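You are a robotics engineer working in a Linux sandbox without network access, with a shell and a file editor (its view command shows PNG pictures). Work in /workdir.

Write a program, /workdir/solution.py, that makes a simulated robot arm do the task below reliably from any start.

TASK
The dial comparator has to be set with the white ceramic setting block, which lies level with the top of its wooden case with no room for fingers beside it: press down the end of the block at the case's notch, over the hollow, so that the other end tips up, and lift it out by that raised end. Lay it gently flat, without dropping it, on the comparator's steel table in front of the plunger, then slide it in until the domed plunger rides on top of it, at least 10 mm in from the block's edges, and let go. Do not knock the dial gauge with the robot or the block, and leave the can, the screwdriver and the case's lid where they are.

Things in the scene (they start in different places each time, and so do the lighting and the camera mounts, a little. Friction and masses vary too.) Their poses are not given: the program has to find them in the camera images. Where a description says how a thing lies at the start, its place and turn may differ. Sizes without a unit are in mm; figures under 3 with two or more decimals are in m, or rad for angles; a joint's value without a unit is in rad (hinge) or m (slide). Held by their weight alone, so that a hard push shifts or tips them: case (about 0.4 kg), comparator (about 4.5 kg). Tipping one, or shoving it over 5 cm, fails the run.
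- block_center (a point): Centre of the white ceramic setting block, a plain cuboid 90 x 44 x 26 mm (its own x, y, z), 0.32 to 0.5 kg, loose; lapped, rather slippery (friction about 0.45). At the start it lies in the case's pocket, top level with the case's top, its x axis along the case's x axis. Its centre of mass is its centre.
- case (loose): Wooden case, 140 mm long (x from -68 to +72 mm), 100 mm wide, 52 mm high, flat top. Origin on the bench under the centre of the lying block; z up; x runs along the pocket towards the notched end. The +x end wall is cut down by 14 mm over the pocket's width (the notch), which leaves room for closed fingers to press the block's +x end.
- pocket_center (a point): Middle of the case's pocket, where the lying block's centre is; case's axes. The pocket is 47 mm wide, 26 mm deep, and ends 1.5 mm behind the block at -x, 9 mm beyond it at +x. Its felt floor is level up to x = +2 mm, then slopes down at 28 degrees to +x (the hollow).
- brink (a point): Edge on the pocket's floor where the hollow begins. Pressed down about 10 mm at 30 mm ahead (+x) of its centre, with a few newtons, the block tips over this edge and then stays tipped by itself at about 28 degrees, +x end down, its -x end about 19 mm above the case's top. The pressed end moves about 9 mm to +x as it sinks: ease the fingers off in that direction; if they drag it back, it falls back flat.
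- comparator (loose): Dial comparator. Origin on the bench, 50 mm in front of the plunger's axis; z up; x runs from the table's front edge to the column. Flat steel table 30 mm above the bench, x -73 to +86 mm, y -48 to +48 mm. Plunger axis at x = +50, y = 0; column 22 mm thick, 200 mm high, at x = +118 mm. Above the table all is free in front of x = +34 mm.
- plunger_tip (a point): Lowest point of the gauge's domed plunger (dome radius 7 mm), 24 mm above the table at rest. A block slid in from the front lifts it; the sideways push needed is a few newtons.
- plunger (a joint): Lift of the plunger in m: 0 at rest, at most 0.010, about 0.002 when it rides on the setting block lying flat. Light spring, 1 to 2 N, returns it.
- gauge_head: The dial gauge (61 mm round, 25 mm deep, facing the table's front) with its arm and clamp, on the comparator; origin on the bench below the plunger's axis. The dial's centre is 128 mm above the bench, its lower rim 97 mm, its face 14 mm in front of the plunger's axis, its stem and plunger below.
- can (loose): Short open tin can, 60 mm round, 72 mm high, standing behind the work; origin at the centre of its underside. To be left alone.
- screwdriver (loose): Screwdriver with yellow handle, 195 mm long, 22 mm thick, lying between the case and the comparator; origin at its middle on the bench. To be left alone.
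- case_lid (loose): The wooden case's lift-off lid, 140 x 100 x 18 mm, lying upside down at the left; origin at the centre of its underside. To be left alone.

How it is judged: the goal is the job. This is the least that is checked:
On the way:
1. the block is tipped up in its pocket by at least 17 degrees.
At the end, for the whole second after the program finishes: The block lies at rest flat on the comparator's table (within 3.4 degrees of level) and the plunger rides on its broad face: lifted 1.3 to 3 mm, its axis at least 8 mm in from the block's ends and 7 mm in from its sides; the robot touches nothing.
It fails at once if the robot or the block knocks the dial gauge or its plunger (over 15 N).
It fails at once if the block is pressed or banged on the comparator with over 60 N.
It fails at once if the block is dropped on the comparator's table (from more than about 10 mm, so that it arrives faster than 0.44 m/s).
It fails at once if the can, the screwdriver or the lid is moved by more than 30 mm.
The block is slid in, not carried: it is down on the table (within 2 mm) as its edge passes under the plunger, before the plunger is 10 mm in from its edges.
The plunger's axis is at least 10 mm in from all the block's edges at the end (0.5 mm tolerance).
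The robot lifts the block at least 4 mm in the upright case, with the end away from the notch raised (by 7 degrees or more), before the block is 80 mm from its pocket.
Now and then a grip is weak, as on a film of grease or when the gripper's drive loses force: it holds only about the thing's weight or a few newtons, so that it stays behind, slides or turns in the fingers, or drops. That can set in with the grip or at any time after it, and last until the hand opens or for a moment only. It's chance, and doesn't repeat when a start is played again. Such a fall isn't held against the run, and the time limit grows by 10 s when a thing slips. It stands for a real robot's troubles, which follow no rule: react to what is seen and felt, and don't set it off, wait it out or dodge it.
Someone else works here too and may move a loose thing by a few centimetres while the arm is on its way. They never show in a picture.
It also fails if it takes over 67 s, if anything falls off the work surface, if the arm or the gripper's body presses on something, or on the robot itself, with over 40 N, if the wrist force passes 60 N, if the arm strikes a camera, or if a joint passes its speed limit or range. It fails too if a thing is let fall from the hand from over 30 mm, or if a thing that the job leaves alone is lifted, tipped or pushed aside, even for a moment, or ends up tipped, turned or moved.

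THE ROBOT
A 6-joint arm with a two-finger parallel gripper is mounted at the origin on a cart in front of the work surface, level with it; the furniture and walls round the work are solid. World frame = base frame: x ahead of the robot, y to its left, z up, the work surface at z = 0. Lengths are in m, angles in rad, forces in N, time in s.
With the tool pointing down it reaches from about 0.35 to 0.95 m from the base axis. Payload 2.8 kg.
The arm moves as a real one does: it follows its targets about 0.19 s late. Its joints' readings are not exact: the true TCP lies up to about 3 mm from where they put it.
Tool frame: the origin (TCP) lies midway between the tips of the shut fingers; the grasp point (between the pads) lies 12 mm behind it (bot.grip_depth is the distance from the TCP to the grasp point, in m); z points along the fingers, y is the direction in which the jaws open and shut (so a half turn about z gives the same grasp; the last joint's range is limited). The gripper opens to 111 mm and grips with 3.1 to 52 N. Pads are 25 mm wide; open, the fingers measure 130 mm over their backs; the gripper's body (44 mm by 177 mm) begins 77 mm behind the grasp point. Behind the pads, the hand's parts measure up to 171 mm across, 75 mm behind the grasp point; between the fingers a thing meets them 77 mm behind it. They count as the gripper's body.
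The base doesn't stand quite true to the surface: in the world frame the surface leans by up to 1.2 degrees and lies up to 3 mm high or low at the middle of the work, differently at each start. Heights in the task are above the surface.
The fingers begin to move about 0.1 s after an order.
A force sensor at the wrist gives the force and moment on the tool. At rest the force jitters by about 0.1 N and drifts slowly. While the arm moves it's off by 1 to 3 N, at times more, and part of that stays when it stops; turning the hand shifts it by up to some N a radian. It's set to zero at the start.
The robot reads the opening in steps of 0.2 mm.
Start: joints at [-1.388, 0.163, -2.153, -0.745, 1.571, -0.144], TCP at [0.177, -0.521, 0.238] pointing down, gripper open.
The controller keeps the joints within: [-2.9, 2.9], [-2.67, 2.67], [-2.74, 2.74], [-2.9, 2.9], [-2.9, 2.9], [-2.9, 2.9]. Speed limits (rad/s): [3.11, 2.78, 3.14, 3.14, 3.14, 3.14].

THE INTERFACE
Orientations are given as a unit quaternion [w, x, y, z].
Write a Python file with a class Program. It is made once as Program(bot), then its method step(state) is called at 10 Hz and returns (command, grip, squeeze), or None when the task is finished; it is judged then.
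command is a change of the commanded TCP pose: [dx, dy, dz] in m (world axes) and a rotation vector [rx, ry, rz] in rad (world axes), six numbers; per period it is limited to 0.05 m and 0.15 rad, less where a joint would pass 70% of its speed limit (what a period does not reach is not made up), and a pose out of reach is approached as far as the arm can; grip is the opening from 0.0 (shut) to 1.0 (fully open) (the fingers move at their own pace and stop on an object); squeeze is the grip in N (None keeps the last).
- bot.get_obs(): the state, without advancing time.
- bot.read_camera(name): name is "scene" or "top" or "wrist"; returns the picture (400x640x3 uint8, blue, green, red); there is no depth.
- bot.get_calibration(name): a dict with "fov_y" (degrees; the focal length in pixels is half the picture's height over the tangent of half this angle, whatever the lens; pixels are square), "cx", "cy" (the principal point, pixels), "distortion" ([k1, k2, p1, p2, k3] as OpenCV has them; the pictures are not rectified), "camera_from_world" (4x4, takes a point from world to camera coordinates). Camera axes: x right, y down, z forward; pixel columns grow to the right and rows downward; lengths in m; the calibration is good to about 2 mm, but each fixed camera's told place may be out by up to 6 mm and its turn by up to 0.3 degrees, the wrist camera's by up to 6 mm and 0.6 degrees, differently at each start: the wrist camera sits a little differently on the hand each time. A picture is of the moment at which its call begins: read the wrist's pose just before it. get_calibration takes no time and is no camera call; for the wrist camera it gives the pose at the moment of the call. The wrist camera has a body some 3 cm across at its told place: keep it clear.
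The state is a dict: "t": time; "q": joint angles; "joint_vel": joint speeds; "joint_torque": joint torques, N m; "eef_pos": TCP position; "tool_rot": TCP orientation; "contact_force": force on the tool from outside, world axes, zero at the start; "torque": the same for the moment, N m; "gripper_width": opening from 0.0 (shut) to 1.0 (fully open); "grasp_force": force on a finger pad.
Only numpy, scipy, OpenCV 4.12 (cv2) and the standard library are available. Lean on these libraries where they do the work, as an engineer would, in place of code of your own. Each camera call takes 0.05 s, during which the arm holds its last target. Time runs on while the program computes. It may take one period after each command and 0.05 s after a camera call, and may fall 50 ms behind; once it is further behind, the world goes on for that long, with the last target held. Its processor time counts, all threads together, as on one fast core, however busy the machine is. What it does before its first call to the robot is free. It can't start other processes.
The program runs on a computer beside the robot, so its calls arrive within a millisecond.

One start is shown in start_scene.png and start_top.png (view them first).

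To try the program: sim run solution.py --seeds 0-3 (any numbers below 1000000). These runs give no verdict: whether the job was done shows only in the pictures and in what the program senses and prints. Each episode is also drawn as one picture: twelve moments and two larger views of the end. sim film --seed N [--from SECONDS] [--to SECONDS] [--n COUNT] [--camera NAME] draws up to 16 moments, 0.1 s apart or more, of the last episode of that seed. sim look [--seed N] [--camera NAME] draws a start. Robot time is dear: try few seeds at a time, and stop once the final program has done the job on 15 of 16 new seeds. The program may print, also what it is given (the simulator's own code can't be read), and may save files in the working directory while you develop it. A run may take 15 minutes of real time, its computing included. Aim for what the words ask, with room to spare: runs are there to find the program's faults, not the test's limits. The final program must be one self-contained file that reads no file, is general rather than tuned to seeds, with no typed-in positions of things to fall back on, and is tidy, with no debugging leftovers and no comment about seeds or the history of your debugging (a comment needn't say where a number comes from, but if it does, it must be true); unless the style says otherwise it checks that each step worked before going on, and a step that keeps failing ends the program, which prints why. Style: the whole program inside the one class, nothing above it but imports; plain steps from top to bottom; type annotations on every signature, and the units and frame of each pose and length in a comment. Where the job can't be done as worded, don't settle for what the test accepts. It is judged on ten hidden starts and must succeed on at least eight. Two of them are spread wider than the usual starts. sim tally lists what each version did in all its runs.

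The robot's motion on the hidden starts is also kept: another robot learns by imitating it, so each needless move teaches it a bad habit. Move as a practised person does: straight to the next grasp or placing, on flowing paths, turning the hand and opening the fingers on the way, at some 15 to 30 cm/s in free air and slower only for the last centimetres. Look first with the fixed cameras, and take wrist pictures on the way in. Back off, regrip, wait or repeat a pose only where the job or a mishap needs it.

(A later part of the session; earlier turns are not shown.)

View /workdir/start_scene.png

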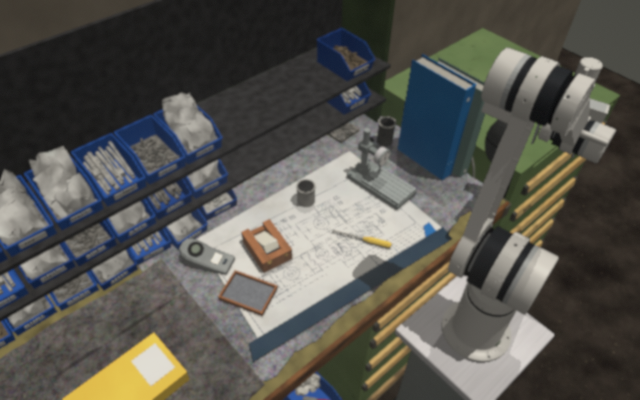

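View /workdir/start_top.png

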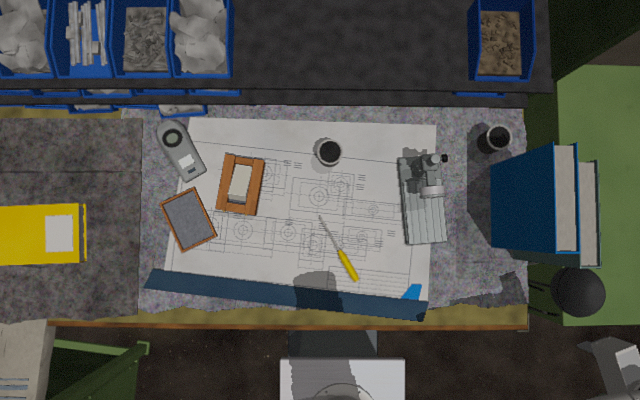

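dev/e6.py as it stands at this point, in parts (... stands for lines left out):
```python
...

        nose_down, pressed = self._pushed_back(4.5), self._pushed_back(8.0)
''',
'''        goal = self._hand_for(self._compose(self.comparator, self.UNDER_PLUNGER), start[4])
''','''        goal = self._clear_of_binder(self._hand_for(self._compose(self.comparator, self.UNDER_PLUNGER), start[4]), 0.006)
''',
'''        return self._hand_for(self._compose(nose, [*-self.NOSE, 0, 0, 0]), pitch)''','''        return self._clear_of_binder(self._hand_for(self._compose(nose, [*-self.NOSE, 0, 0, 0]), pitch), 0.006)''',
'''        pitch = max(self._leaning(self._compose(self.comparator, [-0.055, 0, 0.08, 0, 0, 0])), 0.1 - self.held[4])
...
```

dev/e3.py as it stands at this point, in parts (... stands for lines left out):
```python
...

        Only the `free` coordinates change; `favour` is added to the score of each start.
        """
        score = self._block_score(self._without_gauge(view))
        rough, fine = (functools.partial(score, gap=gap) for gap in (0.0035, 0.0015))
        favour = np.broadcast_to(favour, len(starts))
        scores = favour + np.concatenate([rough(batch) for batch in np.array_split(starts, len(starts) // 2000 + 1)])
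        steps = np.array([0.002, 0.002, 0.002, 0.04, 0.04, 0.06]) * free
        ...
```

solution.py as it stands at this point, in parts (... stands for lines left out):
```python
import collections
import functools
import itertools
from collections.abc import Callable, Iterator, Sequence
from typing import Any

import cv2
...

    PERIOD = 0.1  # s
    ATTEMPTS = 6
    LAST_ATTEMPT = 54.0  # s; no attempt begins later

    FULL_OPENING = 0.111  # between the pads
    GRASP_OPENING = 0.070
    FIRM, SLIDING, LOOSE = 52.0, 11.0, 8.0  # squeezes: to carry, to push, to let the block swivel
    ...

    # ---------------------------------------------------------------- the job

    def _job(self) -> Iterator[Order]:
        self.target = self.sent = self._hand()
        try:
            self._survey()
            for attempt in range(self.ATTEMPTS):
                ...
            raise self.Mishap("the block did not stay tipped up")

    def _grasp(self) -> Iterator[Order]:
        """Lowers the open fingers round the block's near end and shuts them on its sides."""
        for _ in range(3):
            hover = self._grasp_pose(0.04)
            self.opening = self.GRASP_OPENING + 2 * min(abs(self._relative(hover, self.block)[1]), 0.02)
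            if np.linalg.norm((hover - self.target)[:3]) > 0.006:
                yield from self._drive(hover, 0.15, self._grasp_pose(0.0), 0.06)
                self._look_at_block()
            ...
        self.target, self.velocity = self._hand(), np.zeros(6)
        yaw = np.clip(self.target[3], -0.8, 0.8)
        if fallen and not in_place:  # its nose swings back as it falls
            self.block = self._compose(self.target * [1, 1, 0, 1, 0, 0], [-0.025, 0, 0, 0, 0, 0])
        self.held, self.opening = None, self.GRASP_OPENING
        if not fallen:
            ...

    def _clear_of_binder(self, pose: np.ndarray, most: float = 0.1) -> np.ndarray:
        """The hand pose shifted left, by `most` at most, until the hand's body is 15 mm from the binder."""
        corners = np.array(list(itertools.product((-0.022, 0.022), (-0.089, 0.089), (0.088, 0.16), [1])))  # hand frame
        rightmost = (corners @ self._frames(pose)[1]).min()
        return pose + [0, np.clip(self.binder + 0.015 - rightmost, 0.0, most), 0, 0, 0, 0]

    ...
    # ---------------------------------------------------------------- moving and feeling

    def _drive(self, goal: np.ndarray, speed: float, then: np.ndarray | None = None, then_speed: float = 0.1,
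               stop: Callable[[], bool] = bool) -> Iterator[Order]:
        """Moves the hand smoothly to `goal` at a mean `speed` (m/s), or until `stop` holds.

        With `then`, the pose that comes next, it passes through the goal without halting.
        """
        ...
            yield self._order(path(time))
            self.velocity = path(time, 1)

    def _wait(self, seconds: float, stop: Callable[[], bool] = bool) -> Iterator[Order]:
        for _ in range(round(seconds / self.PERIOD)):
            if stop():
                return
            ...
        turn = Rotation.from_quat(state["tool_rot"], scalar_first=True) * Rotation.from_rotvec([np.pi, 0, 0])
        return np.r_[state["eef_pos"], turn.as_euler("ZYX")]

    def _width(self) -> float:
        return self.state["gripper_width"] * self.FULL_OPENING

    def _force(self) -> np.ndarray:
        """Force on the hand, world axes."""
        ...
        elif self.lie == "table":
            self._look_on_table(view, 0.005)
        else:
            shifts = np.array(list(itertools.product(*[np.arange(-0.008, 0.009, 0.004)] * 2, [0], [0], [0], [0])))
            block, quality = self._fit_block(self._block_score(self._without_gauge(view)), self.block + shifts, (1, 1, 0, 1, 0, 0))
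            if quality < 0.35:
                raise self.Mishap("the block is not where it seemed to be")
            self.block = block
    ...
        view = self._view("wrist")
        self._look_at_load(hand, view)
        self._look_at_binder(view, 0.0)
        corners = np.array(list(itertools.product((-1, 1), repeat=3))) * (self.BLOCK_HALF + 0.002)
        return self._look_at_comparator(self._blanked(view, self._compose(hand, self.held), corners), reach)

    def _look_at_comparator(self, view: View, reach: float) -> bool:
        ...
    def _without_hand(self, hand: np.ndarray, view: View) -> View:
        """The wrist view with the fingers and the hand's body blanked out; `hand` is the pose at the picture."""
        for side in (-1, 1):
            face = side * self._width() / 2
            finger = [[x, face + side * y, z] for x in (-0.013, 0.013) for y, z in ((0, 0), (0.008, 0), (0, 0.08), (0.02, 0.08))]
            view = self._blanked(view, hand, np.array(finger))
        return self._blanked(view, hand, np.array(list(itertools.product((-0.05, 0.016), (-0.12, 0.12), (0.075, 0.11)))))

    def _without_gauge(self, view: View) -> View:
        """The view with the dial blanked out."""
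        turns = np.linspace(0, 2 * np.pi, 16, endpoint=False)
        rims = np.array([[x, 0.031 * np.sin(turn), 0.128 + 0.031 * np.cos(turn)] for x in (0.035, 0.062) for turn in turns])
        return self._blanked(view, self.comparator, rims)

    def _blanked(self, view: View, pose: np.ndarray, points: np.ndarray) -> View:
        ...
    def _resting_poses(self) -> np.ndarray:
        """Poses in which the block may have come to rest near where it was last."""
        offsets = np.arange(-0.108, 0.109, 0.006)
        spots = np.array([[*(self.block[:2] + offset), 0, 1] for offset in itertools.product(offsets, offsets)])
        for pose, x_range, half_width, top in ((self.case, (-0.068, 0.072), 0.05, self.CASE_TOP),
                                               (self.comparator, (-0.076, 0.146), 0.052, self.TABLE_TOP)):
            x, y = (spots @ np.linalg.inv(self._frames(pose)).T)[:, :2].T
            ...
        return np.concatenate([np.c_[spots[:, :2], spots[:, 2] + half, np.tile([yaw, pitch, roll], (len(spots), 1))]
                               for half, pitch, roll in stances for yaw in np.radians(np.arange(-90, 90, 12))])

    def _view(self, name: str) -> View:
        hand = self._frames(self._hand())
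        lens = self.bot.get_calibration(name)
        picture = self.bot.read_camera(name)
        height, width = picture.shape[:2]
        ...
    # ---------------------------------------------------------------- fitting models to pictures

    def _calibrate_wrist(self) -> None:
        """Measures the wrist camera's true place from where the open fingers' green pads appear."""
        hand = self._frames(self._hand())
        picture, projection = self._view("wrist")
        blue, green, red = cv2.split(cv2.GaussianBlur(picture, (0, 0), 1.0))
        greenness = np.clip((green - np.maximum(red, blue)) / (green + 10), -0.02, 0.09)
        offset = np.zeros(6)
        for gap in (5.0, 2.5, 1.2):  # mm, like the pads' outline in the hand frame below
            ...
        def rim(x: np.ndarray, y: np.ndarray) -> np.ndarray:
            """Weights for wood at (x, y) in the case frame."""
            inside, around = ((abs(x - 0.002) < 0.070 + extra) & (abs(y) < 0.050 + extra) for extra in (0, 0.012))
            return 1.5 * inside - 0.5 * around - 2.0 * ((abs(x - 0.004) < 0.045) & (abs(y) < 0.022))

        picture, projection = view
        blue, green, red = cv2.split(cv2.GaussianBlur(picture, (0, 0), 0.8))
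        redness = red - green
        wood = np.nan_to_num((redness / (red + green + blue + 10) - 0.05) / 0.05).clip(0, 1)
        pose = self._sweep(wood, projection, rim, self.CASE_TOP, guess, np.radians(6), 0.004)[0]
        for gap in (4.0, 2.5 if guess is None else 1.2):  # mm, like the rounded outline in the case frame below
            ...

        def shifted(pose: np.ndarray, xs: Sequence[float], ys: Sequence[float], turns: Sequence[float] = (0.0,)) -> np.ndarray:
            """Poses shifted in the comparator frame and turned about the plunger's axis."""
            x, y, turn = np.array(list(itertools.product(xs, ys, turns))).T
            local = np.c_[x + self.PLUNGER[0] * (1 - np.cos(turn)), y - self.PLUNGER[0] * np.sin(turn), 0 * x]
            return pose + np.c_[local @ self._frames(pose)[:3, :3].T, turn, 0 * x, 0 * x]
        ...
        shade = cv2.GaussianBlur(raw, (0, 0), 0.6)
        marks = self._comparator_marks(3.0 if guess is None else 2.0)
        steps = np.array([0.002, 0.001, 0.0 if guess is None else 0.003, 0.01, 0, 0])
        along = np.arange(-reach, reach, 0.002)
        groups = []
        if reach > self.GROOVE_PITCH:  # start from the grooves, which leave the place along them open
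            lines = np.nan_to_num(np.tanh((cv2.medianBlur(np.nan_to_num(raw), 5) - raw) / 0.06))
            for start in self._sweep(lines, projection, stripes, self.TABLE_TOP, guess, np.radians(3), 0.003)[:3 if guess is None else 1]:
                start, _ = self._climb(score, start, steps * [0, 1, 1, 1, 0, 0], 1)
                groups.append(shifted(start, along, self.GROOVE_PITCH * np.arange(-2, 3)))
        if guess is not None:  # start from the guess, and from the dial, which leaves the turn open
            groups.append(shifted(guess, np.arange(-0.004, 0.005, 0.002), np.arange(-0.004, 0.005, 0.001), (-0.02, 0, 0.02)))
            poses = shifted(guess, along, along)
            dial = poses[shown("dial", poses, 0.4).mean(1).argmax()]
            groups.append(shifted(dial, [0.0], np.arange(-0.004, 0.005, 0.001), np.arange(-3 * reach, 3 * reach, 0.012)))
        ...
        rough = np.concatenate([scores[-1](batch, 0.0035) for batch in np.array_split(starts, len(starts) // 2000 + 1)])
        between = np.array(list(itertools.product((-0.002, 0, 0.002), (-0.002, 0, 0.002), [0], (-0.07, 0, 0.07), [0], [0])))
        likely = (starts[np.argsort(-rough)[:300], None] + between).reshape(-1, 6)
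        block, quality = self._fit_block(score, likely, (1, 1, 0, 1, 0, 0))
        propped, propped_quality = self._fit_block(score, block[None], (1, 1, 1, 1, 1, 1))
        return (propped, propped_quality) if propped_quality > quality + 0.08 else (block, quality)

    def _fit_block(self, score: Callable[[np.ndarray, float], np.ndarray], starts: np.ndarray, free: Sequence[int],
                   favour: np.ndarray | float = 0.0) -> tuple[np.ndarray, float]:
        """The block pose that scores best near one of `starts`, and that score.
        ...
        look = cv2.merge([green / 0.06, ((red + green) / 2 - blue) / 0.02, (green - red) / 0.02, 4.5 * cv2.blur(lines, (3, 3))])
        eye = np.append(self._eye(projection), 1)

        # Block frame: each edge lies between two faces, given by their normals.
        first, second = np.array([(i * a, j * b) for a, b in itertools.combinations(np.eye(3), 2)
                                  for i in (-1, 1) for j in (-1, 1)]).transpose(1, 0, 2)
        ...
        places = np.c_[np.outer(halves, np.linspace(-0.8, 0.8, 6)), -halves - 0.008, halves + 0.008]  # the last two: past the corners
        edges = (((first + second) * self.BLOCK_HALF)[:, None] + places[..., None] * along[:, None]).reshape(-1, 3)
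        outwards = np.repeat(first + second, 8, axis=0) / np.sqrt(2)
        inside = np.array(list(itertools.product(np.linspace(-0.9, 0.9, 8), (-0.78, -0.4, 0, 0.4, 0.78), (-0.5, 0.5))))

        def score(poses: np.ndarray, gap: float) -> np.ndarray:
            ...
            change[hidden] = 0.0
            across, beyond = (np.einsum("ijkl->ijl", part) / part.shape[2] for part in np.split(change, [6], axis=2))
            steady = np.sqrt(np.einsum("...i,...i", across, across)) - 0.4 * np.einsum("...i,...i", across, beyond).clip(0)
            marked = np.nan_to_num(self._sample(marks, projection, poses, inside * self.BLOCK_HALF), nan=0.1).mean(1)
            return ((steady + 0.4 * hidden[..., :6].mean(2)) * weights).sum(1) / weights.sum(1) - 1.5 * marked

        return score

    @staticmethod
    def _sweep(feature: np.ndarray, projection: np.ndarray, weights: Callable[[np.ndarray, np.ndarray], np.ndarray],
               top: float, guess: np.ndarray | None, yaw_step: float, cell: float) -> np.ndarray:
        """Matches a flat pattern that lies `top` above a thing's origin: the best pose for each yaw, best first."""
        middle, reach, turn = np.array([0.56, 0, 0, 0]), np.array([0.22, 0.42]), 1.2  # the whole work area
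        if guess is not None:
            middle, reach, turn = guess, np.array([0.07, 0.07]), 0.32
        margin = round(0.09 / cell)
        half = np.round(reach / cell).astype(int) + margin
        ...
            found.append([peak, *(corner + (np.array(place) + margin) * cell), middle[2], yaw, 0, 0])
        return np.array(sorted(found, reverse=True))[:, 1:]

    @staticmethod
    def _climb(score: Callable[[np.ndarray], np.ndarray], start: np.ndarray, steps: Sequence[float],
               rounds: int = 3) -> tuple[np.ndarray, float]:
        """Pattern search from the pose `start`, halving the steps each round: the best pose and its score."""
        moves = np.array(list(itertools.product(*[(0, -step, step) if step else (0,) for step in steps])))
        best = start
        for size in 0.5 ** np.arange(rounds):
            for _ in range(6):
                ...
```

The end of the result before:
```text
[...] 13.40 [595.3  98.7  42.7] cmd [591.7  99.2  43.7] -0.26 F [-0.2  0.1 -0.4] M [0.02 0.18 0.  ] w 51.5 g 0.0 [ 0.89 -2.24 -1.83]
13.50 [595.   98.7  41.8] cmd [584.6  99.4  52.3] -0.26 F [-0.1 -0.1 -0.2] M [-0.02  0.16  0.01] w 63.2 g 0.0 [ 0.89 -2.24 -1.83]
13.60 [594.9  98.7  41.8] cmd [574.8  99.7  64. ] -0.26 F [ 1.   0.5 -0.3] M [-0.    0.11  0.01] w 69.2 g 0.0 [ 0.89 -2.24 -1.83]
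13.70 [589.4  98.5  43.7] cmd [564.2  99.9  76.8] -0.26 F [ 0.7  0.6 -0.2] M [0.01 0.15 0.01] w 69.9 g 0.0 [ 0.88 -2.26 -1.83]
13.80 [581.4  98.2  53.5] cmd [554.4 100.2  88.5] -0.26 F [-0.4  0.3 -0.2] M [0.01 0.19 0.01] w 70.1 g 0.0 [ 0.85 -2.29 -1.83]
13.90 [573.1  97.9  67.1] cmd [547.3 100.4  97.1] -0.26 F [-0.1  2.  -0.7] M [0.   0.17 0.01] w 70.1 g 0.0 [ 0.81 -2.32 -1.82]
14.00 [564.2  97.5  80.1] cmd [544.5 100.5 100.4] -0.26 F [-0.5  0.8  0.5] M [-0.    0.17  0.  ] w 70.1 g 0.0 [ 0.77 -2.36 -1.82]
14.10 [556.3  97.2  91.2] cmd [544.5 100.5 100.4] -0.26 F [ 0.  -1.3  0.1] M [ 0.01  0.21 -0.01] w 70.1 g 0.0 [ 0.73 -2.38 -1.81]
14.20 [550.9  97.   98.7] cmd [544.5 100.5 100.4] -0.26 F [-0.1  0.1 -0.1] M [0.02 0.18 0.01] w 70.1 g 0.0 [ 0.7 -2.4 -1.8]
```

```bash
cd /workdir && awk 'length>120{print NR": "length}' solution.py | wc -l; awk 'length>120{print NR": "$0}' solution.py; python3 -m pyflakes solution.py 2>&1 | head; cat dev/ed.py
```

```text
33
176:         yield from self._wait(0.7, stop=lambda: self.state["grasp_force"] > 0.6 * self.squeeze and self._width() < 0.046)
231:         goal = self._clear_of_binder(self._hand_for(self._compose(self.comparator, self.UNDER_PLUNGER), start[4]), 0.006)
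322:         """Hand pose for the grip on the block, raised by `height`. Beside the binder the fingers draw the block over."""
344:         first, last = self._relative(self.comparator, start), self._relative(self.comparator, self._laying_pose(self.HOVER))
465:             block, quality = self._fit_block(self._block_score(self._without_gauge(view)), self.block + shifts, (1, 1, 0, 1, 0, 0))
472:         last = self._relative(self.comparator, self.block) * [1, 1, 0, 1, 0, 0] + self.UNDER_PLUNGER * [0, 0, 1, 0, 0, 0]
475:         self.block, _ = self._fit_block(self._block_score(self._without_gauge(view)), starts, (1, 1, 0, 1, 0, 0), -2 * abs(shifts))
497:         blue, _, red = self._sample(view[0], view[1], np.zeros((1, 6)), bench).reshape(len(ys), len(xs), 3).transpose(2, 0, 1)
521:         """Updates the block's pose in the hand if it has clearly slid or swivelled; `hand` is the pose at the picture."""
535:             finger = [[x, face + side * y, z] for x in (-0.013, 0.013) for y, z in ((0, 0), (0.008, 0), (0, 0.08), (0.02, 0.08))]
537:         return self._blanked(view, hand, np.array(list(itertools.product((-0.05, 0.016), (-0.12, 0.12), (0.075, 0.11)))))
542:         rims = np.array([[x, 0.031 * np.sin(turn), 0.128 + 0.031 * np.cos(turn)] for x in (0.035, 0.062) for turn in turns])
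573:         """How much lies in the way of toppling the block to its left (+1) or right (-1): coloured things, the comparator."""
601:         maps = cv2.initUndistortRectifyMap(matrix, np.array(lens["distortion"]), None, matrix, (width, height), cv2.CV_16SC2)
605:         return cv2.remap(picture, *maps, cv2.INTER_CUBIC).astype(np.float32), matrix @ (lens["camera_from_world"] @ shift)[:3]
625:             offset, quality = self._climb(lambda poses: self._contrast(greenness, projection @ hand, poses, pairs).mean(1),
651:             pose, quality = self._climb(lambda poses: np.tanh(self._contrast(redness, projection, poses, pairs) / 25).mean(1),
652:                                         pose, gap * np.array([0.0005, 0.0005, 0 if guess is None else 0.0007, 0.007, 0, 0]))
659:             return np.cos(2 * np.pi * y / self.GROOVE_PITCH) * (abs(y) < 2.5 * self.GROOVE_PITCH) * (abs(x + 0.012) < 0.06)
672:         def shifted(pose: np.ndarray, xs: Sequence[float], ys: Sequence[float], turns: Sequence[float] = (0.0,)) -> np.ndarray:
687:             for start in self._sweep(lines, projection, stripes, self.TABLE_TOP, guess, np.radians(3), 0.003)[:3 if guess is None else 1]:
691:             groups.append(shifted(guess, np.arange(-0.004, 0.005, 0.002), np.arange(-0.004, 0.005, 0.001), (-0.02, 0, 0.02)))
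694:             groups.append(shifted(dial, [0.0], np.arange(-0.004, 0.005, 0.001), np.arange(-3 * reach, 3 * reach, 0.012)))
695:         return max((self._climb(score, poses[score(poses).argmax()], steps) for poses in groups), key=lambda fit: fit[1])
723:         shade = self._sample(np.log(view[0].mean(2) + 10), view[1], self.comparator[None], points).reshape(3, len(turns), -1)
735:         between = np.array(list(itertools.product((-0.002, 0, 0.002), (-0.002, 0, 0.002), [0], (-0.07, 0, 0.07), [0], [0])))
751:         return max((self._climb(fine, self._climb(rough, start, steps, 1)[0], steps / 2, 2) for start in best), key=lambda fit: fit[1])
765:         look = cv2.merge([green / 0.06, ((red + green) / 2 - blue) / 0.02, (green - red) / 0.02, 4.5 * cv2.blur(lines, (3, 3))])
773:         places = np.c_[np.outer(halves, np.linspace(-0.8, 0.8, 6)), -halves - 0.008, halves + 0.008]  # the last two: past the corners
789:             steady = np.sqrt(np.einsum("...i,...i", across, across)) - 0.4 * np.einsum("...i,...i", across, beyond).clip(0)
806:         plan = cv2.warpPerspective(feature, projection @ plane, tuple(2 * half + 1), flags=cv2.WARP_INVERSE_MAP | cv2.INTER_LINEAR)
835:     def _contrast(self, feature: np.ndarray, projection: np.ndarray, poses: np.ndarray, pairs: np.ndarray) -> np.ndarray:
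842:         return cv2.remap(feature, *self._project(projection, poses, points), cv2.INTER_LINEAR, borderValue=(np.nan,) * 4)
def ed(*pairs,path='/workdir/solution.py'):
    s=open(path).read()
    for a,b in zip(pairs[::2],pairs[1::2]):
        assert s.count(a)==1,(s.count(a),a); s=s.replace(a,b)
    open(path,'w').write(s)
def between(a,b,new,path='/workdir/solution.py'):
    s=open(path).read(); i=s.index(a); j=s.index(b,i); open(path,'w').write(s[:i]+new+s[j:])
```

```bash
cd /workdir && cp solution.py dev/before_tidy.py && cat > dev/e10.py <<'EOF'
from ed import *
ed(
'Rotation\n\nclass Program','Rotation\n\n\nclass Program',
'''    LAST_ATTEMPT = 54.0  # s; no attempt begins later
''','''    LAST_ATTEMPT = 54.0  # s; no attempt begins later
    PLANAR = np.array([1, 1, 0, 1, 0, 0])  # picks x, y and yaw from a pose
''',
'''        yield from self._wait(0.7, stop=lambda: self.state["grasp_force"] > 0.6 * self.squeeze and self._width() < 0.046)
''','''        yield from self._wait(0.7, stop=gripping)
''',
'''shuts them on its sides."""
''','''shuts them on its sides."""
        def gripping() -> bool:
            return self.state["grasp_force"] > 0.6 * self.squeeze and self._width() < 0.046

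''',
'''        goal = self._clear_of_binder(self._hand_for(self._compose(self.comparator, self.UNDER_PLUNGER), start[4]), 0.006)
        travel = (goal - start) * [1, 1, 0, 1, 0, 0]
''','''        goal = self._hand_for(self._compose(self.comparator, self.UNDER_PLUNGER), start[4])
        travel = (self._clear_of_binder(goal, 0.006) - start) * self.PLANAR
''',
'self.target * [1, 1, 0, 1, 0, 0], [-0.025','self.target * self.PLANAR, [-0.025',
'''"""Hand pose for the grip on the block, raised by `height`. Beside the binder the fingers draw the block over."""''',
'''"""Hand pose for the grip on the block, raised by `height`. By the binder the fingers draw the block over."""''',
'''        first, last = self._relative(self.comparator, start), self._relative(self.comparator, self._laying_pose(self.HOVER))
''','''        first = self._relative(self.comparator, start)  # comparator frame, like `last` and `via`
        last = self._relative(self.comparator, self._laying_pose(self.HOVER))
''',
'''        corners = np.array(list(itertools.product((-0.022, 0.022), (-0.089, 0.089), (0.088, 0.16), [1])))  # hand frame
''','''        corners = self._grid((-0.022, 0.022), (-0.089, 0.089), (0.088, 0.16), [1])  # hand frame
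''',
'''            shifts = np.array(list(itertools.product(*[np.arange(-0.008, 0.009, 0.004)] * 2, [0], [0], [0], [0])))
            block, quality = self._fit_block(self._block_score(self._without_gauge(view)), self.block + shifts, (1, 1, 0, 1, 0, 0))
''','''            shifts = np.arange(-0.008, 0.009, 0.004)
            starts = self.block + self._grid(shifts, shifts, [0], [0], [0], [0])
            block, quality = self._fit_block(self._block_score(self._without_gauge(view)), starts, self.PLANAR)
''',
'''        last = self._relative(self.comparator, self.block) * [1, 1, 0, 1, 0, 0] + self.UNDER_PLUNGER * [0, 0, 1, 0, 0, 0]
''','''        last = self._relative(self.comparator, self.block) * self.PLANAR  # comparator frame
        last[2] = self.UNDER_PLUNGER[2]
''',
'''        self.block, _ = self._fit_block(self._block_score(self._without_gauge(view)), starts, (1, 1, 0, 1, 0, 0), -2 * abs(shifts))
''','''        score = self._block_score(self._without_gauge(view))
        self.block, _ = self._fit_block(score, starts, self.PLANAR, favour=-2 * abs(shifts))
''',
'''        blue, _, red = self._sample(view[0], view[1], np.zeros((1, 6)), bench).reshape(len(ys), len(xs), 3).transpose(2, 0, 1)
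''','''        blue, _, red = cv2.split(self._sample(*view, np.zeros((1, 6)), bench).reshape(len(ys), len(xs), 3))
''',
'''        corners = np.array(list(itertools.product((-1, 1), repeat=3))) * (self.BLOCK_HALF + 0.002)
''','''        corners = self._grid((-1, 1), (-1, 1), (-1, 1)) * (self.BLOCK_HALF + 0.002)  # block frame
''',
'''"""Updates the block's pose in the hand if it has clearly slid or swivelled; `hand` is the pose at the picture."""''',
'''"""Updates the held block's pose if it has clearly slid or swivelled; `hand` is the pose at the picture."""''',
'''            face = side * self._width() / 2
            finger = [[x, face + side * y, z] for x in (-0.013, 0.013) for y, z in ((0, 0), (0.008, 0), (0, 0.08), (0.02, 0.08))]
            view = self._blanked(view, hand, np.array(finger))
        return self._blanked(view, hand, np.array(list(itertools.product((-0.05, 0.016), (-0.12, 0.12), (0.075, 0.11)))))
''','''            finger = [[x, side * (self._width() / 2 + y), z]  # hand frame, like the body below
                      for x in (-0.013, 0.013) for y, z in ((0, 0), (0.008, 0), (0, 0.08), (0.02, 0.08))]
            view = self._blanked(view, hand, np.array(finger))
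        return self._blanked(view, hand, self._grid((-0.05, 0.016), (-0.12, 0.12), (0.075, 0.11)))
''',
'''        turns = np.linspace(0, 2 * np.pi, 16, endpoint=False)
        rims = np.array([[x, 0.031 * np.sin(turn), 0.128 + 0.031 * np.cos(turn)] for x in (0.035, 0.062) for turn in turns])
''','''        rims = np.array([[x, 0.031 * np.sin(turn), 0.128 + 0.031 * np.cos(turn)]  # comparator frame
                         for x in (0.035, 0.062) for turn in np.linspace(0, 2 * np.pi, 16, endpoint=False)])
''',
'''"""How much lies in the way of toppling the block to its left (+1) or right (-1): coloured things, the comparator."""
        landing = [[x, side * y, -0.015] for x in np.linspace(-0.05, 0.05, 11) for y in np.linspace(0.03, 0.07, 9)]
        upright = self.block * [1, 1, 1, 1, 0, 0]
        colours = np.concatenate([self._sample(*view, upright[None], np.array(landing))[0] for view in views])
''','''"""How far coloured things and the comparator hinder toppling the block to its left (+1) or right (-1)."""
        upright = self.block * [1, 1, 1, 1, 0, 0]
        landing = self._grid(np.linspace(-0.05, 0.05, 11), side * np.linspace(0.03, 0.07, 9), [-0.015])  # its frame
        colours = np.concatenate([self._sample(*view, upright[None], landing)[0] for view in views])
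''',
'''        spots = np.array([[*(self.block[:2] + offset), 0, 1] for offset in itertools.product(offsets, offsets)])
''','''        spots = self._grid(self.block[0] + offsets, self.block[1] + offsets, [0], [1])  # homogeneous world points
''',
'''    def _view(self, name: str) -> View:
''','''    def _view(self, name: str) -> View:
        """Takes a picture with that camera."""
''',
'''        maps = cv2.initUndistortRectifyMap(matrix, np.array(lens["distortion"]), None, matrix, (width, height), cv2.CV_16SC2)
''','''        distortion = np.array(lens["distortion"])
        maps = cv2.initUndistortRectifyMap(matrix, distortion, None, matrix, (width, height), cv2.CV_16SC2)
''',
'''        return cv2.remap(picture, *maps, cv2.INTER_CUBIC).astype(np.float32), matrix @ (lens["camera_from_world"] @ shift)[:3]
''','''        projection = matrix @ (lens["camera_from_world"] @ shift)[:3]
        return cv2.remap(picture, *maps, cv2.INTER_CUBIC).astype(np.float32), projection
''',
'''green pads appear."""
''','''green pads appear."""
        def score(poses: np.ndarray) -> np.ndarray:
            return self._contrast(greenness, projection @ hand, poses, pairs).mean(1)

''',
'''            offset, quality = self._climb(lambda poses: self._contrast(greenness, projection @ hand, poses, pairs).mean(1),
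                                          offset, [gap / 2000] * 3 + [0] * 3)
''','''            offset, quality = self._climb(score, offset, [gap / 2000] * 3 + [0] * 3)
''',
'''(abs(y) < 0.022))

''','''(abs(y) < 0.022))

        def score(poses: np.ndarray) -> np.ndarray:
            return np.tanh(self._contrast(redness, projection, poses, pairs) / 25).mean(1)

''',
'''            pose, quality = self._climb(lambda poses: np.tanh(self._contrast(redness, projection, poses, pairs) / 25).mean(1),
                                        pose, gap * np.array([0.0005, 0.0005, 0 if guess is None else 0.0007, 0.007, 0, 0]))
''','''            steps = gap * np.array([0.0005, 0.0005, 0 if guess is None else 0.0007, 0.007, 0, 0])
            pose, quality = self._climb(score, pose, steps)
''',
'''            return np.cos(2 * np.pi * y / self.GROOVE_PITCH) * (abs(y) < 2.5 * self.GROOVE_PITCH) * (abs(x + 0.012) < 0.06)
''','''            on_table = (abs(y) < 2.5 * self.GROOVE_PITCH) & (abs(x + 0.012) < 0.06)
            return np.cos(2 * np.pi * y / self.GROOVE_PITCH) * on_table
''',
'ys: Sequence[float], turns: Sequence[float] = (0.0,)) -> np.ndarray:','ys: Sequence[float], turns: Sequence[float]) -> np.ndarray:',
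'np.array(list(itertools.product(xs, ys, turns))).T','self._grid(xs, ys, turns).T',
'''        along = np.arange(-reach, reach, 0.002)
''','''        along, across = np.arange(-reach, reach, 0.002), np.arange(-0.004, 0.005, 0.001)
''',
'''            for start in self._sweep(lines, projection, stripes, self.TABLE_TOP, guess, np.radians(3), 0.003)[:3 if guess is None else 1]:
''','''            starts = self._sweep(lines, projection, stripes, self.TABLE_TOP, guess, np.radians(3), 0.003)
            for start in starts[:3 if guess is None else 1]:
''',
'self.GROOVE_PITCH * np.arange(-2, 3)))\n        if guess','self.GROOVE_PITCH * np.arange(-2, 3), [0.0]))\n        if guess',
'np.arange(-0.004, 0.005, 0.002), np.arange(-0.004, 0.005, 0.001), (-0.02','across[::2], across, (-0.02',
'shifted(guess, along, along)','shifted(guess, along, along, [0.0])',
'[0.0], np.arange(-0.004, 0.005, 0.001), np.arange(-3','[0.0], across, np.arange(-3',
'''        return max((self._climb(score, poses[score(poses).argmax()], steps) for poses in groups), key=lambda fit: fit[1])
''','''        fits = [self._climb(score, poses[score(poses).argmax()], steps) for poses in groups]
        return max(fits, key=operator.itemgetter(1))
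''',
'import itertools\n','import itertools\nimport operator\n',
'''        shade = self._sample(np.log(view[0].mean(2) + 10), view[1], self.comparator[None], points).reshape(3, len(turns), -1)
        darkness = np.quantile(np.median(shade) - shade, 0.25, axis=2).max(0)
''','''        shade = self._sample(np.log(view[0].mean(2) + 10), view[1], self.comparator[None], points)
        darkness = np.quantile(np.median(shade) - shade.reshape(3, len(turns), -1), 0.25, axis=2).max(0)
''',
'np.array(list(itertools.product((-0.002, 0, 0.002), (-0.002, 0, 0.002), [0], (-0.07, 0, 0.07), [0], [0])))','self._grid((-0.002, 0, 0.002), (-0.002, 0, 0.002), [0], (-0.07, 0, 0.07), [0], [0])',
'likely, (1, 1, 0, 1, 0, 0))','likely, self.PLANAR)',
'block[None], (1, 1, 1, 1, 1, 1))','block[None], np.ones(6))',
'free: Sequence[int],','free: np.ndarray,',
'''        return max((self._climb(fine, self._climb(rough, start, steps, 1)[0], steps / 2, 2) for start in best), key=lambda fit: fit[1])
''','''        fits = [self._climb(fine, self._climb(rough, start, steps, 1)[0], steps / 2, 2) for start in best]
        return max(fits, key=operator.itemgetter(1))
''',
'''        look = cv2.merge([green / 0.06, ((red + green) / 2 - blue) / 0.02, (green - red) / 0.02, 4.5 * cv2.blur(lines, (3, 3))])
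''','''        look = cv2.merge([green / 0.06, ((red + green) / 2 - blue) / 0.02, (green - red) / 0.02,
                          4.5 * cv2.blur(lines, (3, 3))])
''',
'''lies between two faces, given by their normals.''','''lies between two faces, given by their normals, and is sampled
        # at six places along it and at one past each corner.''',
'''halves + 0.008]  # the last two: past the corners''','''halves + 0.008]''',
'np.array(list(itertools.product(np.linspace(-0.9, 0.9, 8), (-0.78, -0.4, 0, 0.4, 0.78), (-0.5, 0.5))))','self._grid(np.linspace(-0.9, 0.9, 8), (-0.78, -0.4, 0, 0.4, 0.78), (-0.5, 0.5)) * self.BLOCK_HALF',
'poses, inside * self.BLOCK_HALF)','poses, inside)',
'''            steady = np.sqrt(np.einsum("...i,...i", across, across)) - 0.4 * np.einsum("...i,...i", across, beyond).clip(0)
''','''            running_on = np.einsum("...i,...i", across, beyond).clip(0)
            steady = np.sqrt(np.einsum("...i,...i", across, across)) - 0.4 * running_on
''',
'''        plan = cv2.warpPerspective(feature, projection @ plane, tuple(2 * half + 1), flags=cv2.WARP_INVERSE_MAP | cv2.INTER_LINEAR)
''','''        plan = cv2.warpPerspective(feature, projection @ plane, tuple(2 * half + 1),
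                                   flags=cv2.WARP_INVERSE_MAP | cv2.INTER_LINEAR)
''',
'''    @staticmethod
    def _climb(score: Callable[[np.ndarray], np.ndarray], start''','''    def _climb(self, score: Callable[[np.ndarray], np.ndarray], start''',
'np.array(list(itertools.product(*[(0, -step, step) if step else (0,) for step in steps])))','self._grid(*[(0, -step, step) if step else (0,) for step in steps])',
'''    @staticmethod
    def _edge(''','''    @staticmethod
    def _grid(*axes: Sequence[float] | np.ndarray) -> np.ndarray:
        """Every combination of one value from each axis, one per row."""
        return np.array(list(itertools.product(*axes)), float)

    @staticmethod
    def _edge(''',
'''    def _contrast(self, feature: np.ndarray, projection: np.ndarray, poses: np.ndarray, pairs: np.ndarray) -> np.ndarray:
''','''    def _contrast(self, feature: np.ndarray, projection: np.ndarray, poses: np.ndarray,
                  pairs: np.ndarray) -> np.ndarray:
''',
'''        return cv2.remap(feature, *self._project(projection, poses, points), cv2.INTER_LINEAR, borderValue=(np.nan,) * 4)
''','''        columns, rows = self._project(projection, poses, points)
        return cv2.remap(feature, columns, rows, cv2.INTER_LINEAR, borderValue=(np.nan,) * 4)
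''',
'''    def _width(self) -> float:
''','''    def _width(self) -> float:
        """The measured opening between the pads."""
''',
'''stop: Callable[[], bool] = bool) -> Iterator[Order]:
        for _''','''stop: Callable[[], bool] = bool) -> Iterator[Order]:
        """Holds the pose for that long, or until `stop` holds."""
        for _''',
'''    def _job(self) -> Iterator[Order]:
''','''    def _job(self) -> Iterator[Order]:
        """The steps in order; after a mishap it looks again and goes on from how the block lies."""
''',
)
EOF
cd dev && python3 e10.py && cd .. && awk 'length>120{print NR": "$0}' solution.py; cat dev/rep.py | head -40; cat dev/bench.py | head -60
```

```text
# redraw logged pictures with the estimate held just after each (taken from the next picture's record)
from lib import *
import sys; sys.path.insert(0,'.')
from solution import Program
f=Fake();g=Program(f);log,p=load(sys.argv[1]);T=[]
a,b=(int(x) for x in sys.argv[2:4]) if len(sys.argv)>3 else (2,99)
for i in range(a,min(b,len(p))):
    f.set(*p[i][1:4]);e=p[min(i+1,len(p)-1)][4];g.mount_error=e['mount'];v=g._view(p[i][0]);im=v[0].astype('uint8')
    blk=g._compose(g._hand(),e['held']) if e['held'] is not None and p[i][4]['held'] is not None else e['block']
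    draw(im,v[1],g._frames(blk),BLOCK,(0,255,0));draw(im,v[1],g._frames(e['comp']),COMP,(0,0,255));draw(im,v[1],g._frames(e['case']),CASE,(255,0,0))
    print(i,'%.2f'%p[i][1]['t'],e['lie'],'comp',e['comp'][:4],'held',e['held'],'blk',blk)
    T.append(cv2.putText(im[:330,60:580].copy(),'%d %.2f'%(i,p[i][1]['t']),(5,325),0,.7,(0,255,255),2))
T+=[T[0]*0]*(-len(T)%3)
cv2.imwrite(sys.argv[4] if len(sys.argv)>4 else 'm.png',np.vstack([np.hstack(T[i:i+3]) for i in range(0,len(T),3)]))
from lib import *
import sys,time,itertools; sys.path.insert(0,'/workdir')
from solution import Program
cv2.setNumThreads(1)
f=Fake();g=Program(f)
def V(p,i,hand=True):
    x=p[i];f.set(*x[1:4]);g.state=x[1];g.mount_error=x[4]['mount'];v=g._view('wrist')
    return g._without_gauge(g._without_hand(g._hand(),v) if hand else v)
FIN=[];HAND=[];DROP=[]
for r in (4,5,6,7,9,10,12,13,14,17,18,20,21,22):
    log,p=load(r);i=next(i for i in range(6,len(p)) if p[i][4]['held'] is None and p[i-1][4]['held'] is not None and abs(p[i][4]['block'][2]-.043)<.015 and np.linalg.norm((p[i][4]['block']-p[i][4]['comp'])[:2])<.04)
    e=p[i][4];g.comparator=e['comp'];last=g._relative(g.comparator,e['block'])*[1,1,0,1,0,0]+[0,0,.043,0,0,0]
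    sh=np.arange(-.006,.06,.001);FIN.append((r,V(p,i),sh,np.array([[g._compose(g.comparator,last-[s,y,0,0,0,0]) for y in(-.002,-.001,0,.001,.002)] for s in sh])))
    for j in range(i-4,i-1):
        if p[j][4]['held'] is None or r in(17,21):continue
        g.comparator=p[j+1][4]['comp'];v=V(p,j,False);g.held=p[j][4]['held']
        near=np.array([g._swivelled(t,s) for t in(-.05,0,.05) for s in(-.001,0,.001)]);far=np.array([g._swivelled(t,s) for t in np.arange(.4,1.3,.04) for s in(-.004,0,.004,.008)])
        HAND.append((r,(v[0],v[1]@g._frames(g._hand())),near,far))
log,p=load(17)
for j in (6,7):
    g.comparator=p[j+1][4]['comp'];v=V(p,j,False);g.held=p[7][4]['held']
    HAND.append((17,(v[0],v[1]@g._frames(g._hand())),np.array([g._swivelled(t,s) for t in(-.05,0,.05) for s in(-.001,0,.001)]),p[5][4]['held'][None]))
for r,ii,c,ci in ((19,(9,10),(.5,.06),9),(19,(7,8),(.5,.06),9),(20,(6,7),(.42,-.14),7),(20,(8,9),(.4378,-.1054),9),(22,(7,8),(.447,-.081),15),(22,(10,11),(.447,-.081),15)):
    log,p=load(r);g.comparator=p[ci][4]['comp'];g.case=p[6][4]['case'];g.block=np.r_[c,0,0,0,0]+[.013,-.021,0,0,0,0]
    DROP.append((r,[V(p,i) for i in ii],g._resting_poses(),g.comparator))
def run(drop=True):
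    o=[]
    for r,v,sh,P in FIN:
        s=g._block_score(v)(P.reshape(-1,6),.002).reshape(len(sh),-1).max(1);o.append((r,round(sh[s.argmax()]*1e3),round(s[sh<.007].max()-s[sh>.011].max(),2)))
    print('final',*[f'{r}:{a}/{b:.2f}' for r,a,b in o])
    o=[]
    for r,v,a,b in HAND:
        sc=g._block_score(v);o.append((r,sc(a,.002).max(),sc(b,.002).max()))
    o=np.array(o);print('hand margin',np.sort(o[:,1]-o[:,2])[:6].round(2),'true min',o[:,1].min().round(2),'turned',o[-2:,1:].round(2).ravel())
    if drop:
      T=[]
      for r,vs,P,g.comparator in DROP:
        t=time.process_time();b,q=g._fit_fallen(vs,P);print(r,b.round(3),round(q,2),round(time.process_time()-t,1))
        for v in vs:
            im=np.nan_to_num(v[0]).astype('uint8');draw(im,v[1],g._frames(b),BLOCK,(0,255,0));T.append(im[40:300,130:530])
      cv2.imwrite('/workdir/m.png',np.vstack([np.hstack(T[i:i+4]) for i in (0,4,8)]))
if __name__=='__main__': run()
```

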